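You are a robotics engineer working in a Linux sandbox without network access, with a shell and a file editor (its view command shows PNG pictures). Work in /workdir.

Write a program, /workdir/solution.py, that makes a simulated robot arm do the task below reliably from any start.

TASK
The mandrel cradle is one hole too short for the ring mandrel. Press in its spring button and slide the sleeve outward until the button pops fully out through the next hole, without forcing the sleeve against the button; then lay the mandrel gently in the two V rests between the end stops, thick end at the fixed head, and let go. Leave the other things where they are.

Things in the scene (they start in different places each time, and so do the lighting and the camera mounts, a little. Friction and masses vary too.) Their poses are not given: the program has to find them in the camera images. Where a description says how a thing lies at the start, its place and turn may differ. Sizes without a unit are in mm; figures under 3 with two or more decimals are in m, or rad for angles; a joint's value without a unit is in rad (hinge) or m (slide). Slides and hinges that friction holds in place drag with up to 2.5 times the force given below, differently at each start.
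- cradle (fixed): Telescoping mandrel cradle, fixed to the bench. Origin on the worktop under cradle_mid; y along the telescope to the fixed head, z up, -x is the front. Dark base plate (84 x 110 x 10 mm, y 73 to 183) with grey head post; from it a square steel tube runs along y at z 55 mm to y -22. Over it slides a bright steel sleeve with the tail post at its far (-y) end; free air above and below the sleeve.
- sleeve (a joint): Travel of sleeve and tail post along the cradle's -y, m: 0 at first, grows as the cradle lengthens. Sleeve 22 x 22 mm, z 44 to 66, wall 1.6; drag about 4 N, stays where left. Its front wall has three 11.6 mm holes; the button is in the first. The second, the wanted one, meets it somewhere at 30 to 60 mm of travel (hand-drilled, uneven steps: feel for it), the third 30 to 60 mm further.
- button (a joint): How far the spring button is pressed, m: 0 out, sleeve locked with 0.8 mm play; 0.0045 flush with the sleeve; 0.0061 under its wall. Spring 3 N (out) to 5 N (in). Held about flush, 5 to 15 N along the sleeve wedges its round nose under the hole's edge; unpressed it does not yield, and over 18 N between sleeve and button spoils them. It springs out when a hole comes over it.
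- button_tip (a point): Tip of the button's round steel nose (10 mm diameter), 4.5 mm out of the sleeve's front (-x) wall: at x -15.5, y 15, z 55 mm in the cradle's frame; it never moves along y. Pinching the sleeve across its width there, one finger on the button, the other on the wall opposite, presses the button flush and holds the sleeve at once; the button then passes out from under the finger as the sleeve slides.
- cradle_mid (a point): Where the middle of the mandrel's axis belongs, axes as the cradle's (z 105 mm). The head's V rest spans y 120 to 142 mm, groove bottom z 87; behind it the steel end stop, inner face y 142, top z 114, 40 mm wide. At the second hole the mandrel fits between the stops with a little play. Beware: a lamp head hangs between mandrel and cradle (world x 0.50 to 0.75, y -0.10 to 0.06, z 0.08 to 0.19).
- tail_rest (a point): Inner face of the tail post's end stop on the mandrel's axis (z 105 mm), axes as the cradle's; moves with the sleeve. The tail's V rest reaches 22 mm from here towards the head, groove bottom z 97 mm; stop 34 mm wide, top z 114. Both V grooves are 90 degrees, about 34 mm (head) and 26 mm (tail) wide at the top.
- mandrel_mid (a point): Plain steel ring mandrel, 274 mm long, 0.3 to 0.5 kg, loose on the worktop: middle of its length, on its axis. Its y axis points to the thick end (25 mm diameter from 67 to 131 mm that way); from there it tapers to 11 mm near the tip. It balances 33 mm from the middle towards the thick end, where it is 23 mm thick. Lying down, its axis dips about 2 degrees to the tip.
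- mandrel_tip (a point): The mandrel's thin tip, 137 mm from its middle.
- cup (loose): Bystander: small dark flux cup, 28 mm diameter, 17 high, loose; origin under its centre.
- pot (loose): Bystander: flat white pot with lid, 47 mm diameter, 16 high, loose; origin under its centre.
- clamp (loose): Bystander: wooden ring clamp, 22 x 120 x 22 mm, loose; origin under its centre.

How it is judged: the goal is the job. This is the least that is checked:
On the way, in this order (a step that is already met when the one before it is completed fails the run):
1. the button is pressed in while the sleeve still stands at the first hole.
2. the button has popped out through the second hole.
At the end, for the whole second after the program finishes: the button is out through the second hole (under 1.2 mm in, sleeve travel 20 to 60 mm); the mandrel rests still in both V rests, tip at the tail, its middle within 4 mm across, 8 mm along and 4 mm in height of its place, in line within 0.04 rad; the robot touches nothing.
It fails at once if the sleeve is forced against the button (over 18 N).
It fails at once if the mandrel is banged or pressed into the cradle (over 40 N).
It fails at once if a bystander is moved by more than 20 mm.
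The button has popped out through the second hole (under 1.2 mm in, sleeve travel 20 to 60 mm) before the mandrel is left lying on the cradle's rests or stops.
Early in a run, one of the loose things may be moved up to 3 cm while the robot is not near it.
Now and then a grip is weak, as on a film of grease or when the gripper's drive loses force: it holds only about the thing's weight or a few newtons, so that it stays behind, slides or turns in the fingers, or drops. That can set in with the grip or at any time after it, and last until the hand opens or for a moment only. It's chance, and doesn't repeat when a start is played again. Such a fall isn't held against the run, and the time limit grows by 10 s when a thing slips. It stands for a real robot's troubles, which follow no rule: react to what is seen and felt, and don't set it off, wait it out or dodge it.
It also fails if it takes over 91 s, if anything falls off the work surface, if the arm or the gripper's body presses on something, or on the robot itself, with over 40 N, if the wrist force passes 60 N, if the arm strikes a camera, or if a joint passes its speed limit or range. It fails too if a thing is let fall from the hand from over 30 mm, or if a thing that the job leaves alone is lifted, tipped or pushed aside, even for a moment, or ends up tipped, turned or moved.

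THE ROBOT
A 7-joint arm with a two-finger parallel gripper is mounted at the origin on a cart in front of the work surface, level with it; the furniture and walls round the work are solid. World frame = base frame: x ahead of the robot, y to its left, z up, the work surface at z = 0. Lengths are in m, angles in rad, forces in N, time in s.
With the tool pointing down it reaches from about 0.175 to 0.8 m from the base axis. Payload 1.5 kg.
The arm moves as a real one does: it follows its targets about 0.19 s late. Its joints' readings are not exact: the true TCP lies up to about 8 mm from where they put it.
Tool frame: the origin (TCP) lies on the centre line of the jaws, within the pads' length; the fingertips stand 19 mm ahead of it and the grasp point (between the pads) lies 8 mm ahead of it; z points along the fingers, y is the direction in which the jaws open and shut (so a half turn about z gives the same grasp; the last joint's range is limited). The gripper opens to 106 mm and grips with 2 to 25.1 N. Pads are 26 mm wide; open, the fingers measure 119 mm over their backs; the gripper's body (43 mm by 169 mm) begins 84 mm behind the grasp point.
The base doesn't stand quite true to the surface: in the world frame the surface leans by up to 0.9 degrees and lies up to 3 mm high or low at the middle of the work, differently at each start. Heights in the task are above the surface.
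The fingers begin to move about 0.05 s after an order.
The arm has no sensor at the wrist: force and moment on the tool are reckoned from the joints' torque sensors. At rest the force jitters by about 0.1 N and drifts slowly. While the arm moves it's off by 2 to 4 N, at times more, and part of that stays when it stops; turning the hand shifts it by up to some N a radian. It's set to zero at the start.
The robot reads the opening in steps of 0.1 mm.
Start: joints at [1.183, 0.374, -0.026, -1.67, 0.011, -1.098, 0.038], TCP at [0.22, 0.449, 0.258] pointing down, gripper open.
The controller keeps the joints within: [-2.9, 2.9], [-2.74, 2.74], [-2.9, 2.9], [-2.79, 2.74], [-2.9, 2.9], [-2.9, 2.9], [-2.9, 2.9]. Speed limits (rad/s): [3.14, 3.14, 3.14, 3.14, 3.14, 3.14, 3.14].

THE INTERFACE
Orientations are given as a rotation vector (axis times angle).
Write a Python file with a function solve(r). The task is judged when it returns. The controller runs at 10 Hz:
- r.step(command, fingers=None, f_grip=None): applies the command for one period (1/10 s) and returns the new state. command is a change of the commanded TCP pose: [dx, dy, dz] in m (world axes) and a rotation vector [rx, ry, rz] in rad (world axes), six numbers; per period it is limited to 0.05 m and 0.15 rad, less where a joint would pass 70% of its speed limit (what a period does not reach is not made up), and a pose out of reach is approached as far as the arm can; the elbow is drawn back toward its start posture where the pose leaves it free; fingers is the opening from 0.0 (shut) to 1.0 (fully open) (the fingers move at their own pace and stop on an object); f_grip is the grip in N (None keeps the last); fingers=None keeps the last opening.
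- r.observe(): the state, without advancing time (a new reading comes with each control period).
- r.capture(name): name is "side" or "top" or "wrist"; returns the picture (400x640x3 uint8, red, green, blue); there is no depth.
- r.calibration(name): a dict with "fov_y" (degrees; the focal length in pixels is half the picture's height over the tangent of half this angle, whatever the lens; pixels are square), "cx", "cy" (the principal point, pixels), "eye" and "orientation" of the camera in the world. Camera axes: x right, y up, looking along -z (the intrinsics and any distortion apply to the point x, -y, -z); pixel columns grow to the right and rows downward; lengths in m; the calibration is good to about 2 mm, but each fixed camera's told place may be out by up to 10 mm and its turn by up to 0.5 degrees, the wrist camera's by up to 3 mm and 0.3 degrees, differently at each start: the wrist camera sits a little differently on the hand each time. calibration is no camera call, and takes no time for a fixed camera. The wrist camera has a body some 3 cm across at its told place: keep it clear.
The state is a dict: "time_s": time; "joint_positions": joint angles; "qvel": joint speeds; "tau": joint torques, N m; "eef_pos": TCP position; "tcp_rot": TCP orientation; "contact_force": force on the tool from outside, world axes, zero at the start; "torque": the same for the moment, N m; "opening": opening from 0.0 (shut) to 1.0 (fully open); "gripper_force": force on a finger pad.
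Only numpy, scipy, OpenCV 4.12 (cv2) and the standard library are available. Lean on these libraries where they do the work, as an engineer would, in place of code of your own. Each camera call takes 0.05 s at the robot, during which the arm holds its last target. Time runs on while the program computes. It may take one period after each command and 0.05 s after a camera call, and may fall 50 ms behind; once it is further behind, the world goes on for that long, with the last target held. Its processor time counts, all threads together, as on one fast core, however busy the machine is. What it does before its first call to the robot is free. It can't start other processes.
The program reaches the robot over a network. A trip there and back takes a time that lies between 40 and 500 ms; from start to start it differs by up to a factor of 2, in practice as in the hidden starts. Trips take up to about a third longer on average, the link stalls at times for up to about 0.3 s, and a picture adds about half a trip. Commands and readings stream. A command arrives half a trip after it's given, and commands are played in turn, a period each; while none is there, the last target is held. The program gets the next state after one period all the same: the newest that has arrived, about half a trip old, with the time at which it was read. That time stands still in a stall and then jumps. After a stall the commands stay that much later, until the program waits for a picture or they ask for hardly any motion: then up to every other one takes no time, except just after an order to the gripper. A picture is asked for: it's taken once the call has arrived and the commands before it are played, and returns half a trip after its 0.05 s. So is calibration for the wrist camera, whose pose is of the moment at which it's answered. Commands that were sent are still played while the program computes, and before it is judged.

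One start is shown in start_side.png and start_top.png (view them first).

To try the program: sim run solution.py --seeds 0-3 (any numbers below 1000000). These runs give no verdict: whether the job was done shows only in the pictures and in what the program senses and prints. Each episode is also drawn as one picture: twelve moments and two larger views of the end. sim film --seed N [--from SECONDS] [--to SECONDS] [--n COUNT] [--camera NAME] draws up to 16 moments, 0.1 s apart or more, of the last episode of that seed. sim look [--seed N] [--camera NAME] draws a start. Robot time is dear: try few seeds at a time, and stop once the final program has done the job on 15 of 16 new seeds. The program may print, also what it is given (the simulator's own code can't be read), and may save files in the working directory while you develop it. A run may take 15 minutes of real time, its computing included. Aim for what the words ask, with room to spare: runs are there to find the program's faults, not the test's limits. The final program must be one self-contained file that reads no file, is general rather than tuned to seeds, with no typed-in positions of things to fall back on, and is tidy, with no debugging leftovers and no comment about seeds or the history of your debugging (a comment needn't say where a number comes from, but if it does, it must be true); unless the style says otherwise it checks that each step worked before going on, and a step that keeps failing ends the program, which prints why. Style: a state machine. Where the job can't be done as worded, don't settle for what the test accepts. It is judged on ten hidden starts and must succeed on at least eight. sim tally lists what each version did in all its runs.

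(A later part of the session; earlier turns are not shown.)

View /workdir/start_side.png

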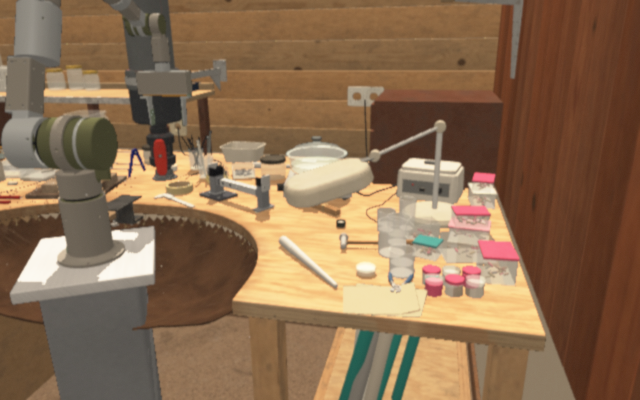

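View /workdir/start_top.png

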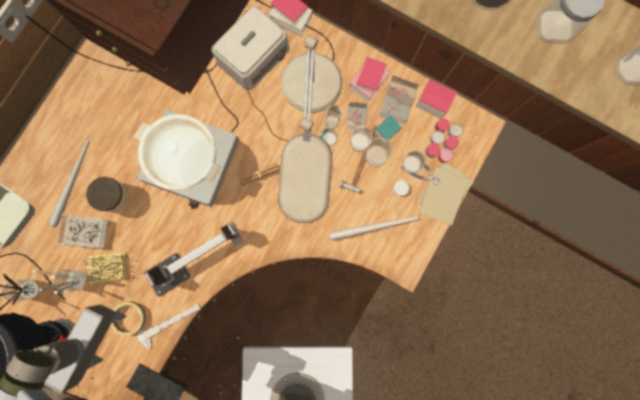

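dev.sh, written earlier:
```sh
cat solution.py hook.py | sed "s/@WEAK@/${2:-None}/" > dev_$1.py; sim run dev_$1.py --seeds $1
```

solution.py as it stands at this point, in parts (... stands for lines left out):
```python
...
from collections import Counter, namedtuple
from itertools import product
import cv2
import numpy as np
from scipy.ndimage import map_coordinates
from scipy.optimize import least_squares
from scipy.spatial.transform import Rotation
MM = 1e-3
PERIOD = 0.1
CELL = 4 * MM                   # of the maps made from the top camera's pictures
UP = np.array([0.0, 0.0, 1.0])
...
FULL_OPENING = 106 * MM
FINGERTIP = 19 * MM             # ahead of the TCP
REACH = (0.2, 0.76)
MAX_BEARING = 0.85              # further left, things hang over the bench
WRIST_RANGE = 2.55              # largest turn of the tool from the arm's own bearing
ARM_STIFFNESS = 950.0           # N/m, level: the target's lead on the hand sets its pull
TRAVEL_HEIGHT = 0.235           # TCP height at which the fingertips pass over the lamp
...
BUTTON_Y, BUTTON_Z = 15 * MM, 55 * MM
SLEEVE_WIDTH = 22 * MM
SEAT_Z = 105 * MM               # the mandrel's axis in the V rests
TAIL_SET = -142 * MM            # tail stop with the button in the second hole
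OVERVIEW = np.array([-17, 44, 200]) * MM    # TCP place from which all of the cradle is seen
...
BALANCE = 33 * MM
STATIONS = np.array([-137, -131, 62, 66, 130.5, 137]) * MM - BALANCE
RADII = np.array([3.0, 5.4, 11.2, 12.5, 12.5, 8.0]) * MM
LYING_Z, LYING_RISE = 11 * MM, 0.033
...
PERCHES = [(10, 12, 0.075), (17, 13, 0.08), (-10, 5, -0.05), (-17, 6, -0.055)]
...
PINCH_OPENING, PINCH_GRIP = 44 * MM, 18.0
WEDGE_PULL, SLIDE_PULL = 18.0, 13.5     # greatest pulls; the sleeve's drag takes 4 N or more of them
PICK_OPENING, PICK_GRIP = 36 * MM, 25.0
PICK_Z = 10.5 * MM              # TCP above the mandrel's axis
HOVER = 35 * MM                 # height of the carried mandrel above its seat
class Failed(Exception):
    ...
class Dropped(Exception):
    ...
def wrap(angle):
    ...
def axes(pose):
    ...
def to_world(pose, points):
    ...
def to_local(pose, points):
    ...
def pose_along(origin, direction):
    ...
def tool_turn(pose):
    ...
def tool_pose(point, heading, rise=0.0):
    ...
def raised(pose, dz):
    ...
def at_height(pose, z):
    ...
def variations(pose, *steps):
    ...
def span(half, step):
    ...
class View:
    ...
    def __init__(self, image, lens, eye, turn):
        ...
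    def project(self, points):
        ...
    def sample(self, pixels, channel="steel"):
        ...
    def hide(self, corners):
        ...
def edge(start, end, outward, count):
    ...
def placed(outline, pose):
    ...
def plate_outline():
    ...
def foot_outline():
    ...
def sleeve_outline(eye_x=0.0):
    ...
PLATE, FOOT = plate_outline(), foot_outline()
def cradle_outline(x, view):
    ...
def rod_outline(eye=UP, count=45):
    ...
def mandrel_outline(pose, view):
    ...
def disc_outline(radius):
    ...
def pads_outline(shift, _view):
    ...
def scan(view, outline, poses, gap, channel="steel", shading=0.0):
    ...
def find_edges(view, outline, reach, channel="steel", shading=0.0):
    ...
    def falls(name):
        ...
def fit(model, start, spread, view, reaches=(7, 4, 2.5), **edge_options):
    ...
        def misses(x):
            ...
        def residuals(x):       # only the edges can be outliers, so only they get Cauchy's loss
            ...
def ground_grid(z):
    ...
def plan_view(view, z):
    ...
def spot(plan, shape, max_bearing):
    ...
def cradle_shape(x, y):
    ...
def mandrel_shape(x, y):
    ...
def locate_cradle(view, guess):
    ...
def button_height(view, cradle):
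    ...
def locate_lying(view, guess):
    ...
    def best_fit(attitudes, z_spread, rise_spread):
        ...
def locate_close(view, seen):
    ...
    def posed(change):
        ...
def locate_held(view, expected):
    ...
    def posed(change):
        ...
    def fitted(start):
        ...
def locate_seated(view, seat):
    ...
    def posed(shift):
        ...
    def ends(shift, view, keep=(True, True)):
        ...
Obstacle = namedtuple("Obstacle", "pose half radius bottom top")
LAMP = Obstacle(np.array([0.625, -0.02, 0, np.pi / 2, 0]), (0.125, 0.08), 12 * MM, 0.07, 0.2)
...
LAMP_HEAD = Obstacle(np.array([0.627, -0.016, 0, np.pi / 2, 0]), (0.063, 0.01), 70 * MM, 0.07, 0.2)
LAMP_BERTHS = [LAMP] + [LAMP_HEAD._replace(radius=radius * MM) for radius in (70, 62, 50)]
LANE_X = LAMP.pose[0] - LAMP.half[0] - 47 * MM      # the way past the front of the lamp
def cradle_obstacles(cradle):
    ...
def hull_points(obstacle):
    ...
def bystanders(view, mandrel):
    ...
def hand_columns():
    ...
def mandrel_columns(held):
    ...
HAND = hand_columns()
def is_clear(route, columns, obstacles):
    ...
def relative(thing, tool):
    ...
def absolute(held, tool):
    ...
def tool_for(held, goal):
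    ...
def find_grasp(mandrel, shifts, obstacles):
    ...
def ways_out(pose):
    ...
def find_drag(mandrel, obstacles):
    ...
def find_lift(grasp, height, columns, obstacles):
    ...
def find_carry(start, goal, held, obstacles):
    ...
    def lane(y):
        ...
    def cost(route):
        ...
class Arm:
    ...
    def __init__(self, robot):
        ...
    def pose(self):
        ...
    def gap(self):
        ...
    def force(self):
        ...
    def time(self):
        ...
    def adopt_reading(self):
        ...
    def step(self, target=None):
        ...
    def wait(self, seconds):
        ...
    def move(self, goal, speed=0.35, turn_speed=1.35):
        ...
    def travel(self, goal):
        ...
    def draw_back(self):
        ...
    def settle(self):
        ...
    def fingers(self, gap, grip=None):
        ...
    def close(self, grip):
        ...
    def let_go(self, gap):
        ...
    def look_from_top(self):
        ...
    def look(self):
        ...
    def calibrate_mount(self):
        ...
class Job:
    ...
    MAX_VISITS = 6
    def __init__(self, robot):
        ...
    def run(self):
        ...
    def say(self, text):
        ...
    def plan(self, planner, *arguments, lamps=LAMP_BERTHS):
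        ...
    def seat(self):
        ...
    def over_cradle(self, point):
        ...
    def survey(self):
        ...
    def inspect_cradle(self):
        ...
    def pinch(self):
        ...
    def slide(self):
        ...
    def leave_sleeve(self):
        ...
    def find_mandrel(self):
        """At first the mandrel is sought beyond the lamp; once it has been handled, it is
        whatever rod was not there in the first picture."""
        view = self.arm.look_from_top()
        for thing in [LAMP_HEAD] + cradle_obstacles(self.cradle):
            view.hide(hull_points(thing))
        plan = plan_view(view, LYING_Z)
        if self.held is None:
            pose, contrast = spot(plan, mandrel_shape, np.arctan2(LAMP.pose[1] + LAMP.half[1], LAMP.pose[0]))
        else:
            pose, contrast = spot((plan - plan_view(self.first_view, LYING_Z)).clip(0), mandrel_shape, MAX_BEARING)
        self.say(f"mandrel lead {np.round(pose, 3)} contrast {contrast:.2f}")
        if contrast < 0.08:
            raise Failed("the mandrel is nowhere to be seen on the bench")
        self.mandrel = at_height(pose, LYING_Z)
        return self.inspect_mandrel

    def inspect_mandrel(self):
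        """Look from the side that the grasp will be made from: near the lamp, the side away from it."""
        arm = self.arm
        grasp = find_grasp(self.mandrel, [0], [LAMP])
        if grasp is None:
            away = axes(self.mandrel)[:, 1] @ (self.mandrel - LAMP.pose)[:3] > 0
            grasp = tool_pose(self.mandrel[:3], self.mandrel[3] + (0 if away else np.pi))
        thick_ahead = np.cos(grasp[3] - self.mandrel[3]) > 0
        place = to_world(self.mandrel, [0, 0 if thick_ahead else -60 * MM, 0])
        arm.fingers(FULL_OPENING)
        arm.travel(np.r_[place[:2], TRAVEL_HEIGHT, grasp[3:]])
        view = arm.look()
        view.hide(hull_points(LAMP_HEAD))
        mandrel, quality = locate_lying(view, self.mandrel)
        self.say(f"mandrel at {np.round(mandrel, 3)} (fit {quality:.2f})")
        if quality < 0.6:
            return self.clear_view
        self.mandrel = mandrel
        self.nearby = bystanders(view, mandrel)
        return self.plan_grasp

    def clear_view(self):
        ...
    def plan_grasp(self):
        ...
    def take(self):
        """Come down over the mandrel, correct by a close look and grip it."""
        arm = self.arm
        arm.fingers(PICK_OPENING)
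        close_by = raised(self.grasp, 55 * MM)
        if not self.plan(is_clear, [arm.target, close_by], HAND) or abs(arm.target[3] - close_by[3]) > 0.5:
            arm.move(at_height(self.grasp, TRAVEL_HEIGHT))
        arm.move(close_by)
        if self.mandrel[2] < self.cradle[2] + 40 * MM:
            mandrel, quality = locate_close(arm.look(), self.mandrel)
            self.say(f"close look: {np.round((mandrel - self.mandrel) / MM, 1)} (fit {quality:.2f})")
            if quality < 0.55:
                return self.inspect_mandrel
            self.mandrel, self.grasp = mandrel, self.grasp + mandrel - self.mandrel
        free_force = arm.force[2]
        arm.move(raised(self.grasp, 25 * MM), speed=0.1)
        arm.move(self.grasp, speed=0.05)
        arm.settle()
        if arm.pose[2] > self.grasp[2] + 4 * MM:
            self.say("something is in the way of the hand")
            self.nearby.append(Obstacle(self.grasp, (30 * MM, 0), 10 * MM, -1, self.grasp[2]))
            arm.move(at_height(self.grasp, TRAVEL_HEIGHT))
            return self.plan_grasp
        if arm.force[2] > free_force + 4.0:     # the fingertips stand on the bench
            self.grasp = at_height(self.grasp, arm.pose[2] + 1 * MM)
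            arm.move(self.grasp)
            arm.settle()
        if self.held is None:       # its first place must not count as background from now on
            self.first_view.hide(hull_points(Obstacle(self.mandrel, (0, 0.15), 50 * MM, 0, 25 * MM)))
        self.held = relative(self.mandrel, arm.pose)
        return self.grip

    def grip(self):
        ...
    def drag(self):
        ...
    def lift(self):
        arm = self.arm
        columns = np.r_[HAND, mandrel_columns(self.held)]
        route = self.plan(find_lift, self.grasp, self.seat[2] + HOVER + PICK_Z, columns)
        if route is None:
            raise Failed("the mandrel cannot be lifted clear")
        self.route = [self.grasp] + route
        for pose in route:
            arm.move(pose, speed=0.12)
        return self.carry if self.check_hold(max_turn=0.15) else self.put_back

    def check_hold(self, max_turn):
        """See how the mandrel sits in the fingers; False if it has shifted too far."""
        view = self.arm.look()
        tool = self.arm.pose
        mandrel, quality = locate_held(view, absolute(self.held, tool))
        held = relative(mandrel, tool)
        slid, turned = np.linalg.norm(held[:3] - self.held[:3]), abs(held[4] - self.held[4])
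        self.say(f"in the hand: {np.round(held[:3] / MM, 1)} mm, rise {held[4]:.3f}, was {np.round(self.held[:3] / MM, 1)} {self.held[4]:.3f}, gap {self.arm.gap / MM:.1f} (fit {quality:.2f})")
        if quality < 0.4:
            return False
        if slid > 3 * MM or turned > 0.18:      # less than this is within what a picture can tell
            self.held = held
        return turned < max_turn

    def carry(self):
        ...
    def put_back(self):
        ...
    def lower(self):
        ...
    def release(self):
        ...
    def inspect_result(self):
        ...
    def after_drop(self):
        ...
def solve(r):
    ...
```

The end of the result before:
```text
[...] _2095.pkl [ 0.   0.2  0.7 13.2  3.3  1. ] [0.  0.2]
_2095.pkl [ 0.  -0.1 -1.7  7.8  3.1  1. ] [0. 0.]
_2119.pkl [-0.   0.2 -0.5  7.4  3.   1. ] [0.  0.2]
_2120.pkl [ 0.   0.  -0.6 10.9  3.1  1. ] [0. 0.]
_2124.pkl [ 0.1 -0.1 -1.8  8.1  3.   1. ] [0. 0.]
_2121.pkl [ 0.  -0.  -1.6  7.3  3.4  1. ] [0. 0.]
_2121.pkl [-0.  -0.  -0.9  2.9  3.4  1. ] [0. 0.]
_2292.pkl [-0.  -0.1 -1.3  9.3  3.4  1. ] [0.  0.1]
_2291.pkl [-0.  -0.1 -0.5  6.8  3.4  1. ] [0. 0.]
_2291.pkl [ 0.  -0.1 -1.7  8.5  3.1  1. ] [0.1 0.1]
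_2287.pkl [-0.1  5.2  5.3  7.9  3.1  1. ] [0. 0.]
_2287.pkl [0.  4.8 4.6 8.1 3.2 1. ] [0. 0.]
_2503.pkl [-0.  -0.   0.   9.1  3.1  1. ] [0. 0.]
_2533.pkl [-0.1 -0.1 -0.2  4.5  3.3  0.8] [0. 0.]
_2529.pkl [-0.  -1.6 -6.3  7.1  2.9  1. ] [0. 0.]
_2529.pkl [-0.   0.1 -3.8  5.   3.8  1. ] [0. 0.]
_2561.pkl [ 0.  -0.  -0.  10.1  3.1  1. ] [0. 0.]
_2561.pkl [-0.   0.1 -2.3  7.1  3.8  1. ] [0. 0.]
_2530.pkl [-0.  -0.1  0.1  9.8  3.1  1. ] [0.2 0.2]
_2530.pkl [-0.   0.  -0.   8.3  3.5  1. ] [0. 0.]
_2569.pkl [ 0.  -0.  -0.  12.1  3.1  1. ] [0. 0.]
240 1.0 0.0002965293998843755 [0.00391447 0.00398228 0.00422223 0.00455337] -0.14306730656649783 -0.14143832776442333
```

```bash
cd /workdir; sed -n '1,60p;395,900p' solution.py
```

```text
"""Lengthen the mandrel cradle by one hole, then lay the ring mandrel in it.

The top camera finds things roughly; the wrist camera fits their outlines.  Job is the state
machine: each state acts, checks what came of it and names the next state.

Units are m, rad, N and s.  The pose of a thing is [x, y, z, heading, rise]: its origin and the
bearing and elevation of its y axis.  The mandrel's origin is its balance point.  The pose of
the tool has the same form, with the bearing and elevation of the tool's x axis (camera side).
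"""
from collections import Counter, namedtuple
from itertools import product

import cv2
import numpy as np
from scipy.ndimage import map_coordinates
from scipy.optimize import least_squares
from scipy.spatial.transform import Rotation

MM = 1e-3
PERIOD = 0.1
CELL = 4 * MM                   # of the maps made from the top camera's pictures
UP = np.array([0.0, 0.0, 1.0])

# Robot
FULL_OPENING = 106 * MM
FINGERTIP = 19 * MM             # ahead of the TCP
REACH = (0.2, 0.76)
MAX_BEARING = 0.85              # further left, things hang over the bench
WRIST_RANGE = 2.55              # largest turn of the tool from the arm's own bearing
ARM_STIFFNESS = 950.0           # N/m, level: the target's lead on the hand sets its pull
TRAVEL_HEIGHT = 0.235           # TCP height at which the fingertips pass over the lamp

# Cradle, in its own frame
BUTTON_Y, BUTTON_Z = 15 * MM, 55 * MM
SLEEVE_WIDTH = 22 * MM
SEAT_Z = 105 * MM               # the mandrel's axis in the V rests
TAIL_SET = -142 * MM            # tail stop with the button in the second hole
OVERVIEW = np.array([-17, 44, 200]) * MM    # TCP place from which all of the cradle is seen

# Mandrel: stations from its middle towards the thick end, and the radii of its outline
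BALANCE = 33 * MM
STATIONS = np.array([-137, -131, 62, 66, 130.5, 137]) * MM - BALANCE
RADII = np.array([3.0, 5.4, 11.2, 12.5, 12.5, 8.0]) * MM
LYING_Z, LYING_RISE = 11 * MM, 0.033
# Lying with one end on a stop: mm along and above the seat, and the rise
PERCHES = [(10, 12, 0.075), (17, 13, 0.08), (-10, 5, -0.05), (-17, 6, -0.055)]

# Handling
PINCH_OPENING, PINCH_GRIP = 44 * MM, 18.0
WEDGE_PULL, SLIDE_PULL = 18.0, 13.5     # greatest pulls; the sleeve's drag takes 4 N or more of them
PICK_OPENING, PICK_GRIP = 36 * MM, 25.0
PICK_Z = 10.5 * MM              # TCP above the mandrel's axis
HOVER = 35 * MM                 # height of the carried mandrel above its seat


class Failed(Exception):
    """The job cannot go on."""


class Dropped(Exception):
def locate_close(view, seen):
    """Correct the pose of the lying mandrel by a look from close by, which shows well where it
    lies across, but less well how high, and how far along only if an end is in the picture."""
    def posed(change):
        return np.r_[to_world(seen, change[:3]), seen[3] + change[3], seen[4]]

    change, quality = fit(lambda change, view: mandrel_outline(posed(change), view), np.zeros(4),
                          [0.005, 0.002, 0.001, 0.02], view, reaches=(10, 5, 2.5))
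    return posed(change), quality


def locate_held(view, expected):
    """Pose of the mandrel between the fingers, where it may have sunk or turned about the jaws'
    axis, and fit quality."""
    across = axes(expected)[:, 0]

    def posed(change):
        return expected + np.r_[change[0] * across + change[1] * UP, change[2:]]

    def fitted(start):
        change, quality = fit(lambda change, view: mandrel_outline(posed(change), view), start,
                              [0.001, 0.003, 0.01, 0.04], view, reaches=(5, 3, 2.5), shading=0.3)
        return posed(change), quality

    pose, quality = fitted(np.zeros(4))
    if quality < 0.7:
        poses = variations(expected, [0], [0], span(10 * MM, 2 * MM), [0], span(0.9, 0.04))
        start = scan(view, rod_outline(), poses, 1.5 * MM, shading=0.3)[0] - expected
        shifted, shifted_quality = fitted(np.r_[0, start[2], 0, start[4]])
        if shifted_quality > quality + 0.15:
            return shifted, shifted_quality
    return pose, quality


def locate_seated(view, seat):
    """The mandrel's pose, if it lies about as the seat pose says, and how well the worse of its
    two ends fits.  Only the ends are used: they show bright against the black rests."""
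    def posed(shift):
        return np.r_[to_world(seat, [shift[0], shift[1], 0]), seat[3] + shift[2], seat[4]]

    def ends(shift, view, keep=(True, True)):
        pose = posed(shift)
        outline = rod_outline(to_local(pose, view.eye), count=135)
        y = outline[0, :, 1] + BALANCE
        return placed(outline[:, keep[0] & (y < -117 * MM) | keep[1] & (y > 112 * MM)], pose)

    shift, _ = fit(ends, np.zeros(3), [0.003, 0.005, 0.02], view, channel="light")
    shares = []
    for keep in ((True, False), (False, True)):
        outline = ends(shift, view, keep)
        rim, _, _, found = find_edges(view, outline, 3, channel="light")
        shares.append(np.mean(found & (np.linalg.norm(rim - view.project(outline[0]), axis=1) < 1.6)))
    return posed(shift), min(shares)


# ---------------------------------------------------------------- clearance

# An upright box round pose[:2] with half sizes (x, y), grown by radius, from bottom to top.
Obstacle = namedtuple("Obstacle", "pose half radius bottom top")

LAMP = Obstacle(np.array([0.625, -0.02, 0, np.pi / 2, 0]), (0.125, 0.08), 12 * MM, 0.07, 0.2)
# The head is rounded within that box, and the lengthened cradle may reach into the box's corner.
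LAMP_HEAD = Obstacle(np.array([0.627, -0.016, 0, np.pi / 2, 0]), (0.063, 0.01), 70 * MM, 0.07, 0.2)
LAMP_BERTHS = [LAMP] + [LAMP_HEAD._replace(radius=radius * MM) for radius in (70, 62, 50)]
LANE_X = LAMP.pose[0] - LAMP.half[0] - 47 * MM      # the way past the front of the lamp


def cradle_obstacles(cradle):
    parts = [(134, (23, 17), 0, 120), (-130, (19, 19), 0, 120), (0, (16, 115), 38, 72),
             (128, (42, 55), 0, 14), (-130, (35, 15), 0, 14)]
    return [Obstacle(np.r_[to_world(cradle, [0, y * MM, 0]), cradle[3], 0], np.array(half) * MM, 4 * MM,
                     cradle[2] + bottom * MM, cradle[2] + top * MM) for y, half, bottom, top in parts]


def hull_points(obstacle):
    """Points whose convex hull is the obstacle."""
    rim = disc_outline(obstacle.radius)[0]
    corners = np.array(list(product((-1, 1), (-1, 1), [0]))) * np.r_[obstacle.half, 0]
    flat = to_world(at_height(obstacle.pose, 0.0), (corners[:, None] + rim).reshape(-1, 3))
    return np.r_[flat + obstacle.bottom * UP, flat + obstacle.top * UP]


def bystanders(view, mandrel):
    """The pot and the cup, as obstacles, if they stand near the mandrel."""
    found = []
    for radius in (23.5 * MM, 14 * MM):
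        near = span(0.2, 5 * MM)
        poses = variations(np.r_[mandrel[:2], mandrel[2] + 3 * MM, 0, 0], near, near, [0], [0], [0])
        local = to_local(mandrel, poses[:, :3])
        apart = np.hypot(local[:, 0], local[:, 1] - local[:, 1].clip(STATIONS[0], STATIONS[-1]))
        pose, score = scan(view, disc_outline(radius), poses[apart > radius + 4 * MM], 5 * MM)
        if score > 0.6:
            found.append(Obstacle(pose, (0, 0), radius + 3 * MM, -1, pose[2] + 6 * MM))
    return found


def hand_columns():
    """The hand as upright columns [x, y, bottom, top] in the frame of a tool pose."""
    parts = [((-26, 26), (-13, 13), -19), ((-33, 33), (-13, 13), 15), ((-85, 85), (-22, 22), 70),
             ((-14, 24), (22, 88), 116), ((-45, 45), (-45, 45), 140)]
    return np.array([(x, y, bottom, 1000) for xs, ys, bottom in parts
                     for x, y in product(np.linspace(*xs, 7), np.linspace(*ys, 5))]) * MM


def mandrel_columns(held):
    """The same for the mandrel, whose pose in that frame is held."""
    y = np.linspace(STATIONS[1], STATIONS[-1], 28)
    radius = np.interp(y, STATIONS, RADII)
    points = np.concatenate([to_world(held, np.c_[s * radius, y, 0 * y]) for s in (-1, 1)])
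    radius = np.tile(radius, 2)
    return np.c_[points[:, :2], points[:, 2] - radius, points[:, 2] + radius]


HAND = hand_columns()


def is_clear(route, columns, obstacles):
    """Whether the columns miss every obstacle, and the wrist can follow, along the tool poses."""
    poses = np.concatenate([np.linspace(a, b, 2 + int(np.linalg.norm((b - a) * [1, 1, 1, 0.17, 0]) / 0.012))
                            for a, b in zip(route, route[1:])])
    if np.any(np.abs(poses[:, 3] - np.arctan2(poses[:, 1], poses[:, 0])) > WRIST_RANGE):
        return False
    flat = np.c_[columns[:, :2], np.zeros(len(columns))]
    points = flat @ axes(poses * [1, 1, 1, 1, 0]).transpose(0, 2, 1) + poses[:, None, :3]
    for obstacle in obstacles:
        level = (points[..., 2] + columns[:, 2] < obstacle.top) & (points[..., 2] + columns[:, 3] > obstacle.bottom)
        outside = np.maximum(np.abs(to_local(obstacle.pose, points[level])[:, :2]) - obstacle.half, 0)
        if np.any(np.linalg.norm(outside, axis=1) < obstacle.radius):
            return False
    return True


def relative(thing, tool):
    """Pose of a thing in the frame of a tool pose."""
    return pose_along(to_local(tool, thing[:3]), axes(thing)[:, 1] @ axes(tool))


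def absolute(held, tool):
    return pose_along(to_world(tool, held[:3]), axes(tool) @ axes(held)[:, 1])


def tool_for(held, goal):
    """Tool pose that brings the held thing to the goal pose."""
    side = np.sign(np.sin(held[3]))
    tool = np.r_[0, 0, 0, goal[3] - held[3] + np.pi / 2, side * (goal[4] - held[4])]
    return tool_pose(goal[:3] - to_world(tool, held[:3]), *tool[3:])


def find_grasp(mandrel, shifts, obstacles):
    """First clear grasp at the shifts from the balance point; if it can, with the camera over
    the thick end, which it then sees."""
    for shift, turn in product(shifts, (0, np.pi)):
        point = np.r_[to_world(mandrel, [0, shift, 0])[:2], mandrel[2] + PICK_Z]
        grasp = tool_pose(point, mandrel[3] + turn)
        if is_clear([at_height(grasp, TRAVEL_HEIGHT), grasp], HAND, obstacles):
            return grasp
    return None


def ways_out(pose):
    """Level moves: first the short ones, and those towards the lane and away from the lamp."""
    best = np.arctan2(min(-0.1, -0.25 - pose[1]), LANE_X - pose[0])
    options = sorted(product(np.arange(0.015, 0.16, 0.015), span(2.8, 0.4)),
                     key=lambda option: option[0] + 0.05 * abs(option[1]))
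    return [length * np.r_[np.cos(best + off), np.sin(best + off), 0, 0, 0] for length, off in options]


def find_drag(mandrel, obstacles):
    """A clear grasp off the balance point, and the move along the bench after which there is
    room at the balance point."""
    grasp = find_grasp(mandrel, sorted(np.arange(-130, 95, 10) * MM, key=abs), obstacles)
    if grasp is None:
        return None
    columns = np.r_[HAND, mandrel_columns(relative(mandrel, grasp))]
    for move in ways_out(mandrel):
        spare = 10 * MM * move / np.linalg.norm(move)
        end = grasp + move + spare
        if (find_grasp(mandrel + move, [0], obstacles) is not None
                and is_clear([grasp + spare, end], columns, obstacles)
                and is_clear([end, at_height(end, TRAVEL_HEIGHT)], HAND, obstacles)):
            return grasp, move + spare
    return None


def find_lift(grasp, height, columns, obstacles):
    """Route up to the height: straight, or first sideways from under what hangs over it."""
    low = raised(grasp, 30 * MM)
    if is_clear([low, at_height(low, height)], columns, obstacles):
        return [at_height(low, height)]
    for move in ways_out(grasp):
        route = [low, low + move, at_height(low + move, height)]
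        if is_clear(route, columns, obstacles):
            return route
    return None


def find_carry(start, goal, held, obstacles):
    """Shortest level route to the goal that turns the mandrel clear of the lamp and takes it
    lengthwise along the strip of bench in front of the lamp."""
    columns = np.r_[HAND, mandrel_columns(held)]
    heading = goal[3] + wrap(np.pi / 2 - absolute(held, goal * [1, 1, 1, 1, 0])[3])

    def lane(y):
        return np.r_[LANE_X, y, goal[2], heading, goal[4]]

    def cost(route):
        return np.linalg.norm(np.diff(route, axis=0) * [1, 1, 1, 0.1, 0], axis=1).sum()

    entries = [[]] + [[lane(y)] for y in np.arange(-0.3, 0.01, 0.05)]
    entries += [[np.r_[lane(y)[:3], start[3:]], lane(y)] for y in np.arange(-0.32, -0.15, 0.04)]
    exits = [[]] + [[lane(y)] for y in np.arange(0.1, 0.31, 0.05)]
    routes = sorted(([start] + a + b + [goal] for a, b in product(entries, exits)), key=cost)
    for route in routes:
        skirts_lamp = start[1] > LAMP.pose[1] + 0.15 or len(route) > 3
        if skirts_lamp and is_clear(route, columns, obstacles):
            return route[1:]
    return None


# ---------------------------------------------------------------- robot

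class Arm:
    """Smooth moves between tool poses, the gripper and the cameras."""

    def __init__(self, robot):
        self.robot = robot
        self.top_lens = robot.calibration("top")
        self.wrist_lens = robot.calibration("wrist")
        self.state = robot.observe()
        turn = Rotation.from_rotvec(self.state["tcp_rot"]).inv()
        self.mount_eye = turn.apply(self.wrist_lens["eye"] - self.state["eef_pos"])
        self.mount_turn = (turn * Rotation.from_rotvec(self.wrist_lens["orientation"])).as_matrix()
        self.order = {}
        self.holding = False
        self.adopt_reading()

    @property
    def pose(self):
        x_axis = Rotation.from_rotvec(self.state["tcp_rot"]).apply([1, 0, 0])
        return tool_pose(self.state["eef_pos"], *pose_along(np.zeros(3), x_axis)[3:])

    @property
    def gap(self):
        return self.state["opening"] * FULL_OPENING

    @property
    def force(self):
        return self.state["contact_force"]

    @property
    def time(self):
        return self.state["time_s"]

    def adopt_reading(self):
        """Commands are only changes, so the target is reckoned afresh while the arm stands free."""
        self.target, self.target_turn = self.pose, Rotation.from_rotvec(self.state["tcp_rot"])

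    def step(self, target=None):
        """One period, to the target pose or standing still."""
        command = np.zeros(6)
        if target is not None:
            turn = tool_turn(target)
            command = np.r_[target[:3] - self.target[:3], (turn * self.target_turn.inv()).as_rotvec()]
            self.target, self.target_turn = np.array(target), turn
        self.state = self.robot.step(command, **self.order)
        self.order = {}
        if self.holding and self.gap < 9 * MM:
            self.holding = False
            raise Dropped

    def wait(self, seconds):
        for _ in range(round(seconds / PERIOD)):
            self.step()

    def move(self, goal, speed=0.35, turn_speed=1.35):
        """Go straight to the goal; the speeds are the greatest on the way."""
        start = self.target
        cruise = max(np.linalg.norm(goal[:3] - start[:3]) / speed, np.abs(goal[3:] - start[3:]).max() / turn_speed)
        ramp = min(5, 2 + int(cruise / PERIOD / 2))
        pace = np.convolve(np.ones(int(cruise / PERIOD) + 1), np.ones(ramp))
        for share in np.cumsum(pace) / pace.sum():
            self.step(start + share * (goal - start))

    def travel(self, goal):
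        """Go to the goal over the top of everything."""
        height = max(TRAVEL_HEIGHT, goal[2])
        if self.target[2] < TRAVEL_HEIGHT - 10 * MM:
            self.move(at_height(self.target, height))
        self.move(at_height(goal, height))
        if goal[2] < height:
            self.move(goal)

    def draw_back(self):
        """Take the arm out of the top camera's view of the bench."""
        bearing = np.arctan2(self.target[1], self.target[0])
        self.travel(np.r_[0.27 * np.cos(bearing / 2), 0.27 * np.sin(bearing / 2), TRAVEL_HEIGHT,
                          self.target[3] - bearing / 2, 0])
        self.wait(0.3)

    def settle(self):
        """Wait until the readings show that all commands are played and the arm stands."""
        self.wait(0.3)
        history, start = [], self.time
        while self.time < start + 2.0:
            self.step()
            history.append((self.time, self.state["eef_pos"]))
            earlier = [position for time, position in history if time <= self.time - 0.18]
            if earlier and np.linalg.norm(self.state["eef_pos"] - earlier[-1]) < 0.4 * MM:
                return

    def fingers(self, gap, grip=None):
        """Order an opening; it goes out with the next step."""
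        self.holding = False
        self.order = {"fingers": gap / FULL_OPENING, "f_grip": grip}

    def close(self, grip):
        """Shut the fingers and wait until they have stopped."""
        self.fingers(0.0, grip)
        start, before = self.time, self.gap
        while self.time < start + 2.0 and self.gap > 2 * MM:
            self.step()
            if self.gap < before - MM and self.state["gripper_force"] > 0.8 * grip:
                break
        self.wait(0.2)

    def let_go(self, gap):
        """Take the spring out of the arm, so that it does not jump, and open the fingers."""
        self.move(np.r_[self.state["eef_pos"], self.target[3:]], speed=0.06)
        self.wait(0.2)
        self.fingers(gap)
        self.wait(0.5)

    def look_from_top(self):
        image = self.robot.capture("top")
        self.state = self.robot.observe()
        lens = self.top_lens
        return View(image, lens, lens["eye"], Rotation.from_rotvec(lens["orientation"]).as_matrix())

    def look(self):
        """Wrist picture of the arm at rest, with the fingers blanked."""
        self.wait(0.5)
        for _ in range(3):
            image = self.robot.capture("wrist")
            self.state = self.robot.observe()
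            self.step()
            if np.abs(self.state["qvel"]).max() < 0.03:
                break
            self.wait(0.3)
        self.adopt_reading()
        position, turn = self.state["eef_pos"], self.target_turn
        view = View(image, self.wrist_lens, position + turn.apply(self.mount_eye), turn.as_matrix() @ self.mount_turn)
        for s in (-1, 1):
            corners = [(x, s * (self.gap / 2 / MM + y), z) for x in (-14, 14)
                       for y, z in ((-0.7, 20), (8, 20), (-0.7, -80), (24, -80))]
            view.hide(position + turn.apply(np.array(corners) * MM))
        return view

    def calibrate_mount(self):
        """Correct the wrist camera's place on the hand by where it sees the open pads."""
        view = View(self.robot.capture("wrist"), self.wrist_lens, self.mount_eye, self.mount_turn)
        near = span(5 * MM, 1 * MM)
        shifts = variations(np.array([0, 0, 0, np.pi / 2, 0]), near, near, near, [0], [0])
        shift = scan(view, pads_outline(0, view), shifts, 1 * MM, channel="green")[0][:3]
        shift, quality = fit(pads_outline, shift, [3 * MM] * 3, view, reaches=(3, 2.5), channel="green")
        if quality > 0.4 and np.abs(shift).max() < 6 * MM:
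            self.mount_eye = self.mount_eye - shift
        return shift, quality


# ---------------------------------------------------------------- the job

class Job:
    """The state machine.  Every state returns the next one, or None when the job is done."""

    MAX_VISITS = 6

    def __init__(self, robot):
        self.arm = Arm(robot)
        self.cradle = self.tail = None      # the cradle's pose and the y of its tail stop
        self.mandrel = None                 # its pose when last seen out of the hand
        self.held = None                    # its pose in the hand
        self.grasp = self.drag_by = None
        self.first_view = None              # the top camera's picture of the untouched bench
        self.route = []                     # tool poses passed since the grasp
        self.nearby = []                    # obstacles seen or felt round the mandrel

    def run(self):
        state, visits = self.survey, Counter()
        while state:
            visits[state] += 1
            if visits[state] > self.MAX_VISITS:
                raise Failed(f"the step '{state.__name__}' keeps failing")
            try:
                state = state()
            except Dropped:
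                self.say("the mandrel slipped out of the fingers")
                state = self.after_drop

    def say(self, text):
        print(f"{self.arm.time:5.1f} s  {text}")

    def plan(self, planner, *arguments, lamps=LAMP_BERTHS):
        """Run a planner among the obstacles, giving the lamp a wide berth if there is room."""
        for lamp in lamps:
            result = planner(*arguments, [lamp] + cradle_obstacles(self.cradle) + self.nearby)
            if result is not None:
                return result
        return None

    @property
    def seat(self):
        """The mandrel's pose in the rests, midway between the stops."""
        middle = (self.tail - TAIL_SET) / 2 - 1 * MM
        return np.r_[to_world(self.cradle, [0, middle + BALANCE, SEAT_Z]), self.cradle[3:]]

    def over_cradle(self, point):
        return tool_pose(to_world(self.cradle, point), self.cradle[3])

    # The sleeve

    def survey(self):
        if self.cradle is None:
            shift, quality = self.arm.calibrate_mount()
            self.say(f"pads seen {np.round(shift / MM, 1)} mm from where they were expected (fit {quality:.2f})")
        else:
            self.arm.draw_back()
        self.first_view = self.arm.look_from_top()
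        self.cradle, contrast = spot(plan_view(self.first_view, 35 * MM), cradle_shape, MAX_BEARING)
        if contrast < 0.1:
            raise Failed("the cradle is nowhere to be seen")
        return self.inspect_cradle

    def inspect_cradle(self):
        arm = self.arm
        arm.move(self.over_cradle(OVERVIEW))
        view = arm.look()
        cradle, tail, quality = locate_cradle(view, self.cradle)
        button = button_height(view, cradle)
        self.say(f"cradle at {np.round(cradle, 3)}, tail stop {tail / MM:.1f} mm, "
                 f"button {button / MM:.1f} mm out (fit {quality:.2f})")
        if quality < 0.5:
            return self.survey
        self.cradle, self.tail = cradle, tail
        if quality < 0.85:
            return self.inspect_cradle
        if tail < TAIL_SET - 15 * MM:
            raise Failed("the sleeve has gone past the second hole")
        if tail < TAIL_SET + 4 * MM and button > 3.3 * MM:
            return self.find_mandrel
        return self.pinch

    def pinch(self):
        """Pinch the sleeve at the button.  Once it has moved, take it further out, so that the
        finger is not over the button's place when the second hole comes there."""
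        arm = self.arm
        to_go = self.tail - TAIL_SET
        y = BUTTON_Y - max(0.0, 27 * MM - to_go)
        grip = self.over_cradle([0, y, BUTTON_Z + FINGERTIP - 10 * MM])
        arm.fingers(PINCH_OPENING)
        arm.move(raised(grip, 35 * MM))
        arm.move(grip, speed=0.07)
        arm.settle()
        self.free_force = arm.force
        if arm.pose[2] < grip[2] + 4 * MM:
            arm.close(PINCH_GRIP)
            self.say(f"pinched {arm.gap / MM:.1f} mm with {arm.state['gripper_force']:.0f} N")
            if abs(arm.gap - SLEEVE_WIDTH) < 1.2 * MM:
                return self.slide
        else:
            self.say("the fingers did not get down round the sleeve")
        return self.leave_sleeve

    def slide(self):
        """Draw the sleeve out, with a bounded pull, until the button catches it."""
        arm = self.arm
        outward = -axes(self.cradle)[:, 1]
        to_go = max(self.tail - TAIL_SET, 0.0)
        start = np.r_[arm.state["eef_pos"], arm.target[3:]]
        asked, lead, peak = 0.0, 15.0 / ARM_STIFFNESS, 0.0
        mark, moved_at, drags = 0.0, arm.time, []
        arrived, outcome = False, None
        while outcome is None:
            gone = (arm.state["eef_pos"] - start[:3]) @ outward
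            pull = (self.free_force - arm.force) @ outward
            peak = max(peak, pull)
            if gone > mark + 0.4 * MM:
                mark, moved_at = gone, arm.time
                drags.append(pull)
            stuck_for = arm.time - moved_at
            drag = np.median(drags) if drags else 6.0
            limit = WEDGE_PULL if gone < 6 * MM else SLIDE_PULL
            if gone > to_go - 4 * MM and not arrived:
                arrived, lead = True, (drag + 3.0) / ARM_STIFFNESS
            if arrived and stuck_for > 0.4 and pull > min(drag + 1.5, SLIDE_PULL - 1):
                outcome = "the sleeve is caught"
            elif gone > to_go + 8 * MM or arm.gap > SLEEVE_WIDTH + 1.5 * MM:
                outcome = "the fingers have lost their hold"
            elif pull > WEDGE_PULL + 2 or stuck_for > 4.0:
                outcome = "the sleeve does not yield"
            else:
                if stuck_for > 0.6 and pull < limit - 1 and asked - gone > lead - 0.5 * MM:
                    lead += 0.25 * MM
                speed = 16 * MM if asked < to_go + 4 * MM else 5 * MM
                asked = min(asked + speed * PERIOD, max(asked, gone + lead))
                arm.step(start + np.r_[asked * outward, 0, 0])
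        self.say(f"{outcome} after {gone / MM:.1f} mm; drag {drag:.1f} N, greatest pull {peak:.1f} N")
```

```bash
cd /workdir; python3 - <<'E'
exec(open('ed.py').read())
rep('''if it can, with the camera over
    the thick end, which it then sees."""''','''if it can, with the camera over
    the thick end, since turning to the cradle then swings the long tip away from the clutter."""''')
rep('''        self.wait(0.5)
        for _ in range(3):
            image = self.robot.capture("wrist")
            self.state = self.robot.observe()
            self.step()
            if np.abs(self.state["qvel"]).max() < 0.03:
                break
            self.wait(0.3)
''','''        self.wait(0.3)
        for _ in range(3):
            self.wait(0.4)
            image = self.robot.capture("wrist")
            self.state = self.robot.observe()
            if np.abs(self.state["qvel"]).max() < 0.025:
                break
''')
rep('''            self.mount_eye = self.mount_eye - shift
        return shift, quality
''','''            self.mount_eye = self.mount_eye - shift
''')
rep('''            shift, quality = self.arm.calibrate_mount()
            self.say(f"pads seen {np.round(shift / MM, 1)} mm from where they were expected (fit {quality:.2f})")
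''','''            self.arm.calibrate_mount()
''')
rep('''self.say(f"cradle at {np.round(cradle, 3)}, tail stop {tail / MM:.1f} mm, "
                 f"button''','''self.say(f"cradle: tail stop at {tail / MM:.1f} mm, button''')
rep("middle = (self.tail - TAIL_SET) / 2 - 1 * MM","middle = (self.tail - TAIL_SET) / 2 - SEAT_TRIM")
rep("HOVER = 35","SEAT_TRIM = 1.3 * MM            # the mandrel tends to land this much nearer the head than aimed\nLOWEST_HOLD = -15.5 * MM        # an axis further below the TCP is about to leave the fingertips\nHOVER = 35")
rep("        self.grasp = self.drag_by = None\n","        self.grasp = self.drag_by = None\n        self.free_force = None              # the force reading just before the pinch\n")
rep('''        self.say(f"mandrel lead {np.round(pose, 3)} contrast {contrast:.2f}")\n''','')
rep('''            self.say(f"close look: {np.round((mandrel - self.mandrel) / MM, 1)} (fit {quality:.2f})")\n''','')
rep('''f"mandrel at {np.round(mandrel, 3)} (fit {quality:.2f})"''','''f"mandrel at x {mandrel[0]:.3f}, y {mandrel[1]:.3f}, heading {mandrel[3]:.2f} (fit {quality:.2f})"''')
between('''        self.say(f"in the hand''',"        if quality < 0.4:",'''        self.say(f"in the hand it has slid {slid / MM:.1f} mm and turned {turned:.2f} rad (fit {quality:.2f})")
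''')
rep('''        return self.carry if self.check_hold(max_turn=0.15) else self.put_back
''','''        sits_well = self.check_hold(max_turn=0.15) and self.held[2] > LOWEST_HOLD
        return self.carry if sits_well and arm.state["gripper_force"] > 0.5 * PICK_GRIP else self.put_back
''')
rep('''def cradle_obstacles(cradle):
''','''def cradle_obstacles(cradle):
    """Head post, tail post, sleeve, base plate and foot of the lengthened cradle."""
''')
rep('''    """The hand as upright columns [x, y, bottom, top] in the frame of a tool pose."""''','''    """Fingertips, fingers, body, camera and wrist, as upright columns [x, y, bottom, top] in
    the frame of a tool pose."""''')
rep('''    """The same for the mandrel, whose pose in that frame is held."""''','''    """Such columns for the mandrel, whose pose in that frame is held."""''')
save()
E
sed -n '/def leave_sleeve/,$p' solution.py
(bash dev.sh 7 "('carry',5.7)" > o1 & bash dev.sh 105 "('carry',3.0)" > o2 & bash dev.sh 6 "('carry',2.0)" >o3 & bash dev.sh 101 > o4 & wait); cat o1 o2 o3 o4
```

```text
    def leave_sleeve(self):
        arm = self.arm
        arm.let_go(PINCH_OPENING)
        arm.move(raised(arm.target, 70 * MM))
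        arm.fingers(FULL_OPENING)
        return self.inspect_cradle

    # The mandrel

    def find_mandrel(self):
        """At first the mandrel is sought beyond the lamp; once it has been handled, it is
        whatever rod was not there in the first picture."""
        view = self.arm.look_from_top()
        for thing in [LAMP_HEAD] + cradle_obstacles(self.cradle):
            view.hide(hull_points(thing))
        plan = plan_view(view, LYING_Z)
        if self.held is None:
            pose, contrast = spot(plan, mandrel_shape, np.arctan2(LAMP.pose[1] + LAMP.half[1], LAMP.pose[0]))
        else:
            pose, contrast = spot((plan - plan_view(self.first_view, LYING_Z)).clip(0), mandrel_shape, MAX_BEARING)
        if contrast < 0.08:
            raise Failed("the mandrel is nowhere to be seen on the bench")
        self.mandrel = at_height(pose, LYING_Z)
        return self.inspect_mandrel

    def inspect_mandrel(self):
        """Look from the side that the grasp will be made from: near the lamp, the side away from it."""
        arm = self.arm
        grasp = find_grasp(self.mandrel, [0], [LAMP])
        if grasp is None:
            away = axes(self.mandrel)[:, 1] @ (self.mandrel - LAMP.pose)[:3] > 0
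            grasp = tool_pose(self.mandrel[:3], self.mandrel[3] + (0 if away else np.pi))
        thick_ahead = np.cos(grasp[3] - self.mandrel[3]) > 0
        place = to_world(self.mandrel, [0, 0 if thick_ahead else -60 * MM, 0])
        arm.fingers(FULL_OPENING)
        arm.travel(np.r_[place[:2], TRAVEL_HEIGHT, grasp[3:]])
        view = arm.look()
        view.hide(hull_points(LAMP_HEAD))
        mandrel, quality = locate_lying(view, self.mandrel)
        self.say(f"mandrel at x {mandrel[0]:.3f}, y {mandrel[1]:.3f}, heading {mandrel[3]:.2f} (fit {quality:.2f})")
        if quality < 0.6:
            return self.clear_view
        self.mandrel = mandrel
        self.nearby = bystanders(view, mandrel)
        return self.plan_grasp

    def clear_view(self):
        self.arm.draw_back()
        return self.find_mandrel

    def plan_grasp(self):
        self.grasp, self.drag_by = self.plan(find_grasp, self.mandrel, np.array([0, -5, 5, -10, 10, -15]) * MM, lamps=[LAMP]), None
        if self.grasp is None:
            drag = self.plan(find_drag, self.mandrel)
            if drag is None:
                raise Failed("there is no room for the hand anywhere along the mandrel")
            self.grasp, self.drag_by = drag
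        return self.take

    def take(self):
        """Come down over the mandrel, correct by a close look and grip it."""
        arm = self.arm
        arm.fingers(PICK_OPENING)
        close_by = raised(self.grasp, 55 * MM)
        if not self.plan(is_clear, [arm.target, close_by], HAND) or abs(arm.target[3] - close_by[3]) > 0.5:
            arm.move(at_height(self.grasp, TRAVEL_HEIGHT))
        arm.move(close_by)
        if self.mandrel[2] < self.cradle[2] + 40 * MM:
            mandrel, quality = locate_close(arm.look(), self.mandrel)
            if quality < 0.55:
                return self.inspect_mandrel
            self.mandrel, self.grasp = mandrel, self.grasp + mandrel - self.mandrel
        free_force = arm.force[2]
        arm.move(raised(self.grasp, 25 * MM), speed=0.1)
        arm.move(self.grasp, speed=0.05)
        arm.settle()
        if arm.pose[2] > self.grasp[2] + 4 * MM:
            self.say("something is in the way of the hand")
            self.nearby.append(Obstacle(self.grasp, (30 * MM, 0), 10 * MM, -1, self.grasp[2]))
            arm.move(at_height(self.grasp, TRAVEL_HEIGHT))
            return self.plan_grasp
        if arm.force[2] > free_force + 4.0:     # the fingertips stand on the bench
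            self.grasp = at_height(self.grasp, arm.pose[2] + 1 * MM)
            arm.move(self.grasp)
            arm.settle()
        if self.held is None:       # its first place must not count as background from now on
            self.first_view.hide(hull_points(Obstacle(self.mandrel, (0, 0.15), 50 * MM, 0, 25 * MM)))
        self.held = relative(self.mandrel, arm.pose)
        return self.grip

    def grip(self):
        arm = self.arm
        arm.close(PICK_GRIP)
        self.say(f"gripped {arm.gap / MM:.1f} mm with {arm.state['gripper_force']:.0f} N")
        if not 10 * MM < arm.gap < 28 * MM:
            arm.let_go(PICK_OPENING)
            return self.inspect_mandrel
        if arm.state["gripper_force"] < 0.5 * PICK_GRIP:
            arm.let_go(PICK_OPENING)
            arm.settle()
            return self.grip
        arm.holding = True
        if self.drag_by is not None:
            return self.drag
        self.held[0] = 0.0      # the jaws have centred it
        return self.lift

    def drag(self):
        """Draw the mandrel along the bench to where the hand has room."""
        arm = self.arm
        self.say("drawing the mandrel out to where it can be grasped")
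        arm.move(self.grasp + self.drag_by, speed=0.08)
        arm.settle()
        arm.let_go(PICK_OPENING)
        self.mandrel = self.mandrel + self.drag_by
        return self.inspect_mandrel

    def lift(self):
        arm = self.arm
        columns = np.r_[HAND, mandrel_columns(self.held)]
        route = self.plan(find_lift, self.grasp, self.seat[2] + HOVER + PICK_Z, columns)
        if route is None:
            raise Failed("the mandrel cannot be lifted clear")
        self.route = [self.grasp] + route
        for pose in route:
            arm.move(pose, speed=0.12)
        sits_well = self.check_hold(max_turn=0.15) and self.held[2] > LOWEST_HOLD
        return self.carry if sits_well and arm.state["gripper_force"] > 0.5 * PICK_GRIP else self.put_back

    def check_hold(self, max_turn):
        """See how the mandrel sits in the fingers; False if it has shifted too far."""
        view = self.arm.look()
        tool = self.arm.pose
        mandrel, quality = locate_held(view, absolute(self.held, tool))
        held = relative(mandrel, tool)
        slid, turned = np.linalg.norm(held[:3] - self.held[:3]), abs(held[4] - self.held[4])
        self.say(f"in the hand it has slid {slid / MM:.1f} mm and turned {turned:.2f} rad (fit {quality:.2f})")
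        if quality < 0.4:
            return False
        if slid > 3 * MM or turned > 0.18:      # less than this is within what a picture can tell
            self.held = held
        return turned < max_turn

    def carry(self):
        arm = self.arm
        goal = tool_for(self.held, raised(self.seat, HOVER))
        levelled = relative(raised(self.seat, HOVER), goal * [1, 1, 1, 1, 0])
        start = np.r_[arm.target[:2], goal[2], arm.target[3], goal[4]]
        route = self.plan(find_carry, start, goal, levelled)
        if route is None:
            self.say("no clear way to the cradle")
            return self.put_back
        for pose in [start] + route:
            arm.move(pose, speed=0.2, turn_speed=1.2)
            self.route.append(pose)
        return self.lower if self.check_hold(max_turn=0.45) else self.put_back

    def put_back(self):
        """Lay the mandrel down where it was taken, to grasp it afresh."""
        self.say("putting the mandrel back")
        for pose in self.route[:0:-1]:
            self.arm.move(pose, speed=0.2, turn_speed=1.2)
        self.arm.move(self.route[0], speed=0.06)
        self.arm.settle()
        self.arm.let_go(PICK_OPENING)
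        return self.inspect_mandrel

    def lower(self):
        """Lower the mandrel until the rests take its weight."""
        arm = self.arm
        seated = tool_for(self.held, self.seat)
        arm.move(raised(seated, 27 * MM), speed=0.05)
        arm.wait(0.2)
        height, forces = 27 * MM, []
        while height > -9 * MM:
            height -= np.clip(0.15 * (height - 2 * MM), 0.22 * MM, 1.5 * MM)
            arm.step(raised(seated, height))
            forces.append(arm.force[2])
            if len(forces) > 10 and forces[-1] - np.median(forces) > 3.5:
                break
        arm.settle()
        above = arm.pose[2] - seated[2]
        self.say(f"stopped {above / MM:.1f} mm above the seat, pressing {arm.force[2] - np.median(forces):.1f} N")
        if above < 8 * MM:
            return self.release
        self.say("the thick end has met the head stop")
        arm.move(raised(seated, HOVER), speed=0.06)
        self.held[:3] += 5 * MM * axes(self.held)[:, 1]
        return self.lower if self.check_hold(max_turn=0.45) else self.put_back

    def release(self):
        arm = self.arm
        arm.let_go(PINCH_OPENING)
        arm.move(raised(arm.target, 45 * MM), speed=0.12)
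        return self.inspect_result

    def inspect_result(self):
        arm = self.arm
        arm.fingers(FULL_OPENING)
        thick_ahead = np.cos(arm.target[3] - self.cradle[3]) > 0
        place = to_world(self.cradle, [0, 50 * MM if thick_ahead else -50 * MM, 0.26])
        arm.move(np.r_[place, arm.target[3], 0])
        view = arm.look()
        mandrel, quality = locate_seated(view, self.seat)
        across, along, _ = to_local(self.seat, mandrel[:3])
        askew = mandrel[3] - self.seat[3]
        self.say(f"the mandrel lies {across / MM:.1f} mm across, {along / MM:.1f} mm along, "
                 f"{askew:.3f} rad askew (fit {quality:.2f})")
        if quality > 0.35 and abs(across) < 5 * MM and abs(along) < 7 * MM and abs(askew) < 0.03:
            return None
        perched = [np.r_[to_world(self.seat, np.array([0, y, z]) * MM), self.seat[3], self.seat[4] + rise]
                   for y, z, rise in PERCHES]
        mandrel, quality = max((locate_seated(view, pose) for pose in perched), key=lambda result: result[1])
        if quality < 0.5:
            return self.clear_view
        self.say("the mandrel is perched on an end stop")
        self.mandrel, self.nearby = mandrel, []
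        return self.plan_grasp

    def after_drop(self):
        arm = self.arm
        arm.fingers(PICK_OPENING)
        arm.move(at_height(arm.target, TRAVEL_HEIGHT))
        if np.linalg.norm(arm.target[:2] - self.seat[:2]) < 0.04:
            return self.inspect_result
        if np.linalg.norm(arm.target[:2] - self.grasp[:2]) < 0.01:
            return self.inspect_mandrel
        return self.clear_view


def solve(r):
    job = Job(r)
    try:
        job.run()
        job.say("done: the mandrel lies in the lengthened cradle")
    except Failed as reason:
        job.say(f"giving up: {reason}")
seed 7: ran (80.11 s, 4.86 s of it while the program computed)
  peaks (forces smoothed over 0.04 s; joint_speed as a share of its limit): {'wrist_N': 11.86, 'joint_speed': 0.54}
  printed:
      3.2 s  cradle: tail stop at -107.8 mm, button 4.1 mm out (fit 1.00)
      6.2 s  pinched 22.0 mm with 18 N
      9.2 s  the sleeve is caught after 34.2 mm; drag 5.1 N, greatest pull 11.5 N
     12.2 s  cradle: tail stop at -142.4 mm, button 4.3 mm out (fit 1.00)
     18.2 s  mandrel at x 0.492, y -0.315, heading -1.23 (fit 0.99)
     24.6 s  gripped 21.9 mm with 25 N
     27.1 s  in the hand it has slid 1.5 mm and turned 0.03 rad (fit 0.98)
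    WEAK 32.8833
     34.1 s  the mandrel slipped out of the fingers
     37.0 s  the mandrel lies 2.1 mm across, 3.5 mm along, 0.030 rad askew (fit 0.28)
     37.0 s  the mandrel is perched on an end stop
     40.6 s  gripped 0.4 mm with 0 N
     43.1 s  mandrel at x 0.457, y 0.336, heading 1.98 (fit 0.76)
     46.9 s  gripped 0.4 mm with 0 N
     49.6 s  mandrel at x 0.474, y 0.299, heading 5.12 (fit 0.73)
     56.5 s  gripped 0.4 mm with 0 N
     59.2 s  mandrel at x 0.472, y 0.302, heading 8.25 (fit 0.94)
     66.0 s  gripped 0.4 mm with 0 N
     68.8 s  mandrel at x 0.492, y 0.260, heading 11.40 (fit 0.76)
     75.4 s  gripped 0.4 mm with 0 N
     78.1 s  mandrel at x 0.490, y 0.263, heading 14.54 (fit 0.80)
     78.1 s  giving up: the step 'plan_grasp' keeps failing
    /workdir/d/run_1799215816_2732.pkl
seed 7 drawn, picture: /workdir/pics/film_26_7.png
1 run
seed 105: ran (59.26 s, 6.52 s of it while the program computed)
  peaks (forces smoothed over 0.04 s; joint_speed as a share of its limit): {'wrist_N': 16.63, 'joint_speed': 0.58}
  printed:
      3.3 s  cradle: tail stop at -107.9 mm, button 4.3 mm out (fit 1.00)
      6.4 s  pinched 22.0 mm with 18 N
     10.3 s  the sleeve is caught after 34.2 mm; drag 10.4 N, greatest pull 14.7 N
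     13.2 s  cradle: tail stop at -142.4 mm, button 4.1 mm out (fit 1.00)
     19.3 s  mandrel at x 0.512, y -0.210, heading 2.29 (fit 1.00)
     25.3 s  gripped 21.7 mm with 25 N
     27.9 s  in the hand it has slid 0.4 mm and turned 0.01 rad (fit 1.00)
    WEAK 30.9583
     31.4 s  the mandrel slipped out of the fingers
     36.4 s  mandrel at x 0.192, y 0.105, heading 3.37 (fit 0.11)
     41.6 s  mandrel at x 0.025, y 0.154, heading 3.18 (fit 0.37)
     46.6 s  mandrel at x 0.223, y 0.147, heading 4.46 (fit 0.07)
     51.8 s  mandrel at x 0.180, y 0.206, heading -1.21 (fit 0.12)
     56.6 s  mandrel at x 0.248, y 0.125, heading 3.36 (fit 0.11)
     57.8 s  giving up: the step 'find_mandrel' keeps failing
    /workdir/d/run_1799215816_2734.pkl
seed 105 drawn, picture: /workdir/pics/film_25_105.png
1 run
seed 6: ran (61.34 s, 2.15 s of it while the program computed)
  peaks (forces smoothed over 0.04 s; joint_speed as a share of its limit): {'wrist_N': 12.14, 'joint_speed': 0.59}
  printed:
      3.2 s  cradle: tail stop at -108.8 mm, button 4.3 mm out (fit 1.00)
      6.2 s  pinched 22.0 mm with 18 N
      9.4 s  the sleeve is caught after 33.6 mm; drag 6.9 N, greatest pull 12.3 N
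     12.2 s  cradle: tail stop at -142.6 mm, button 4.4 mm out (fit 1.00)
     19.1 s  mandrel at x 0.497, y -0.250, heading -2.01 (fit 1.00)
     25.5 s  gripped 21.9 mm with 25 N
     28.6 s  in the hand it has slid 0.8 mm and turned 0.02 rad (fit 1.00)
    WEAK 30.6667
     31.1 s  the mandrel slipped out of the fingers
     36.1 s  mandrel at x 0.456, y -0.287, heading -0.39 (fit 1.00)
     40.8 s  gripped 21.8 mm with 25 N
     43.2 s  in the hand it has slid 0.2 mm and turned 0.03 rad (fit 0.95)
     51.4 s  in the hand it has slid 0.4 mm and turned 0.03 rad (fit 0.79)
     57.0 s  stopped -0.3 mm above the seat, pressing 10.8 N
     59.9 s  the mandrel lies 0.5 mm across, 2.3 mm along, 0.001 rad askew (fit 0.93)
     59.9 s  done: the mandrel lies in the lengthened cradle
    /workdir/d/run_1799215813_2728.pkl
seed 6 drawn, picture: /workdir/pics/film_24_6.png
1 run
seed 101: ran (48.97 s, 1.27 s of it while the program computed)
  peaks (forces smoothed over 0.04 s; joint_speed as a share of its limit): {'wrist_N': 16.67, 'joint_speed': 0.62}
  printed:
      3.3 s  cradle: tail stop at -108.5 mm, button 4.2 mm out (fit 1.00)
      6.5 s  pinched 22.0 mm with 18 N
     10.9 s  the sleeve is caught after 34.1 mm; drag 12.2 N, greatest pull 17.4 N
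     13.9 s  cradle: tail stop at -143.0 mm, button 4.3 mm out (fit 1.00)
     20.6 s  mandrel at x 0.469, y -0.284, heading -1.55 (fit 1.00)
     27.1 s  gripped 21.9 mm with 25 N
     29.7 s  in the hand it has slid 0.1 mm and turned 0.02 rad (fit 1.00)
     39.0 s  in the hand it has slid 0.5 mm and turned 0.01 rad (fit 0.81)
     44.6 s  stopped -0.3 mm above the seat, pressing 11.3 N
     47.6 s  the mandrel lies -0.2 mm across, 2.2 mm along, 0.001 rad askew (fit 0.72)
     47.6 s  done: the mandrel lies in the lengthened cradle
    /workdir/d/run_1799215799_2729.pkl
seed 101 drawn, picture: /workdir/pics/film_27_101.png
1 run
```

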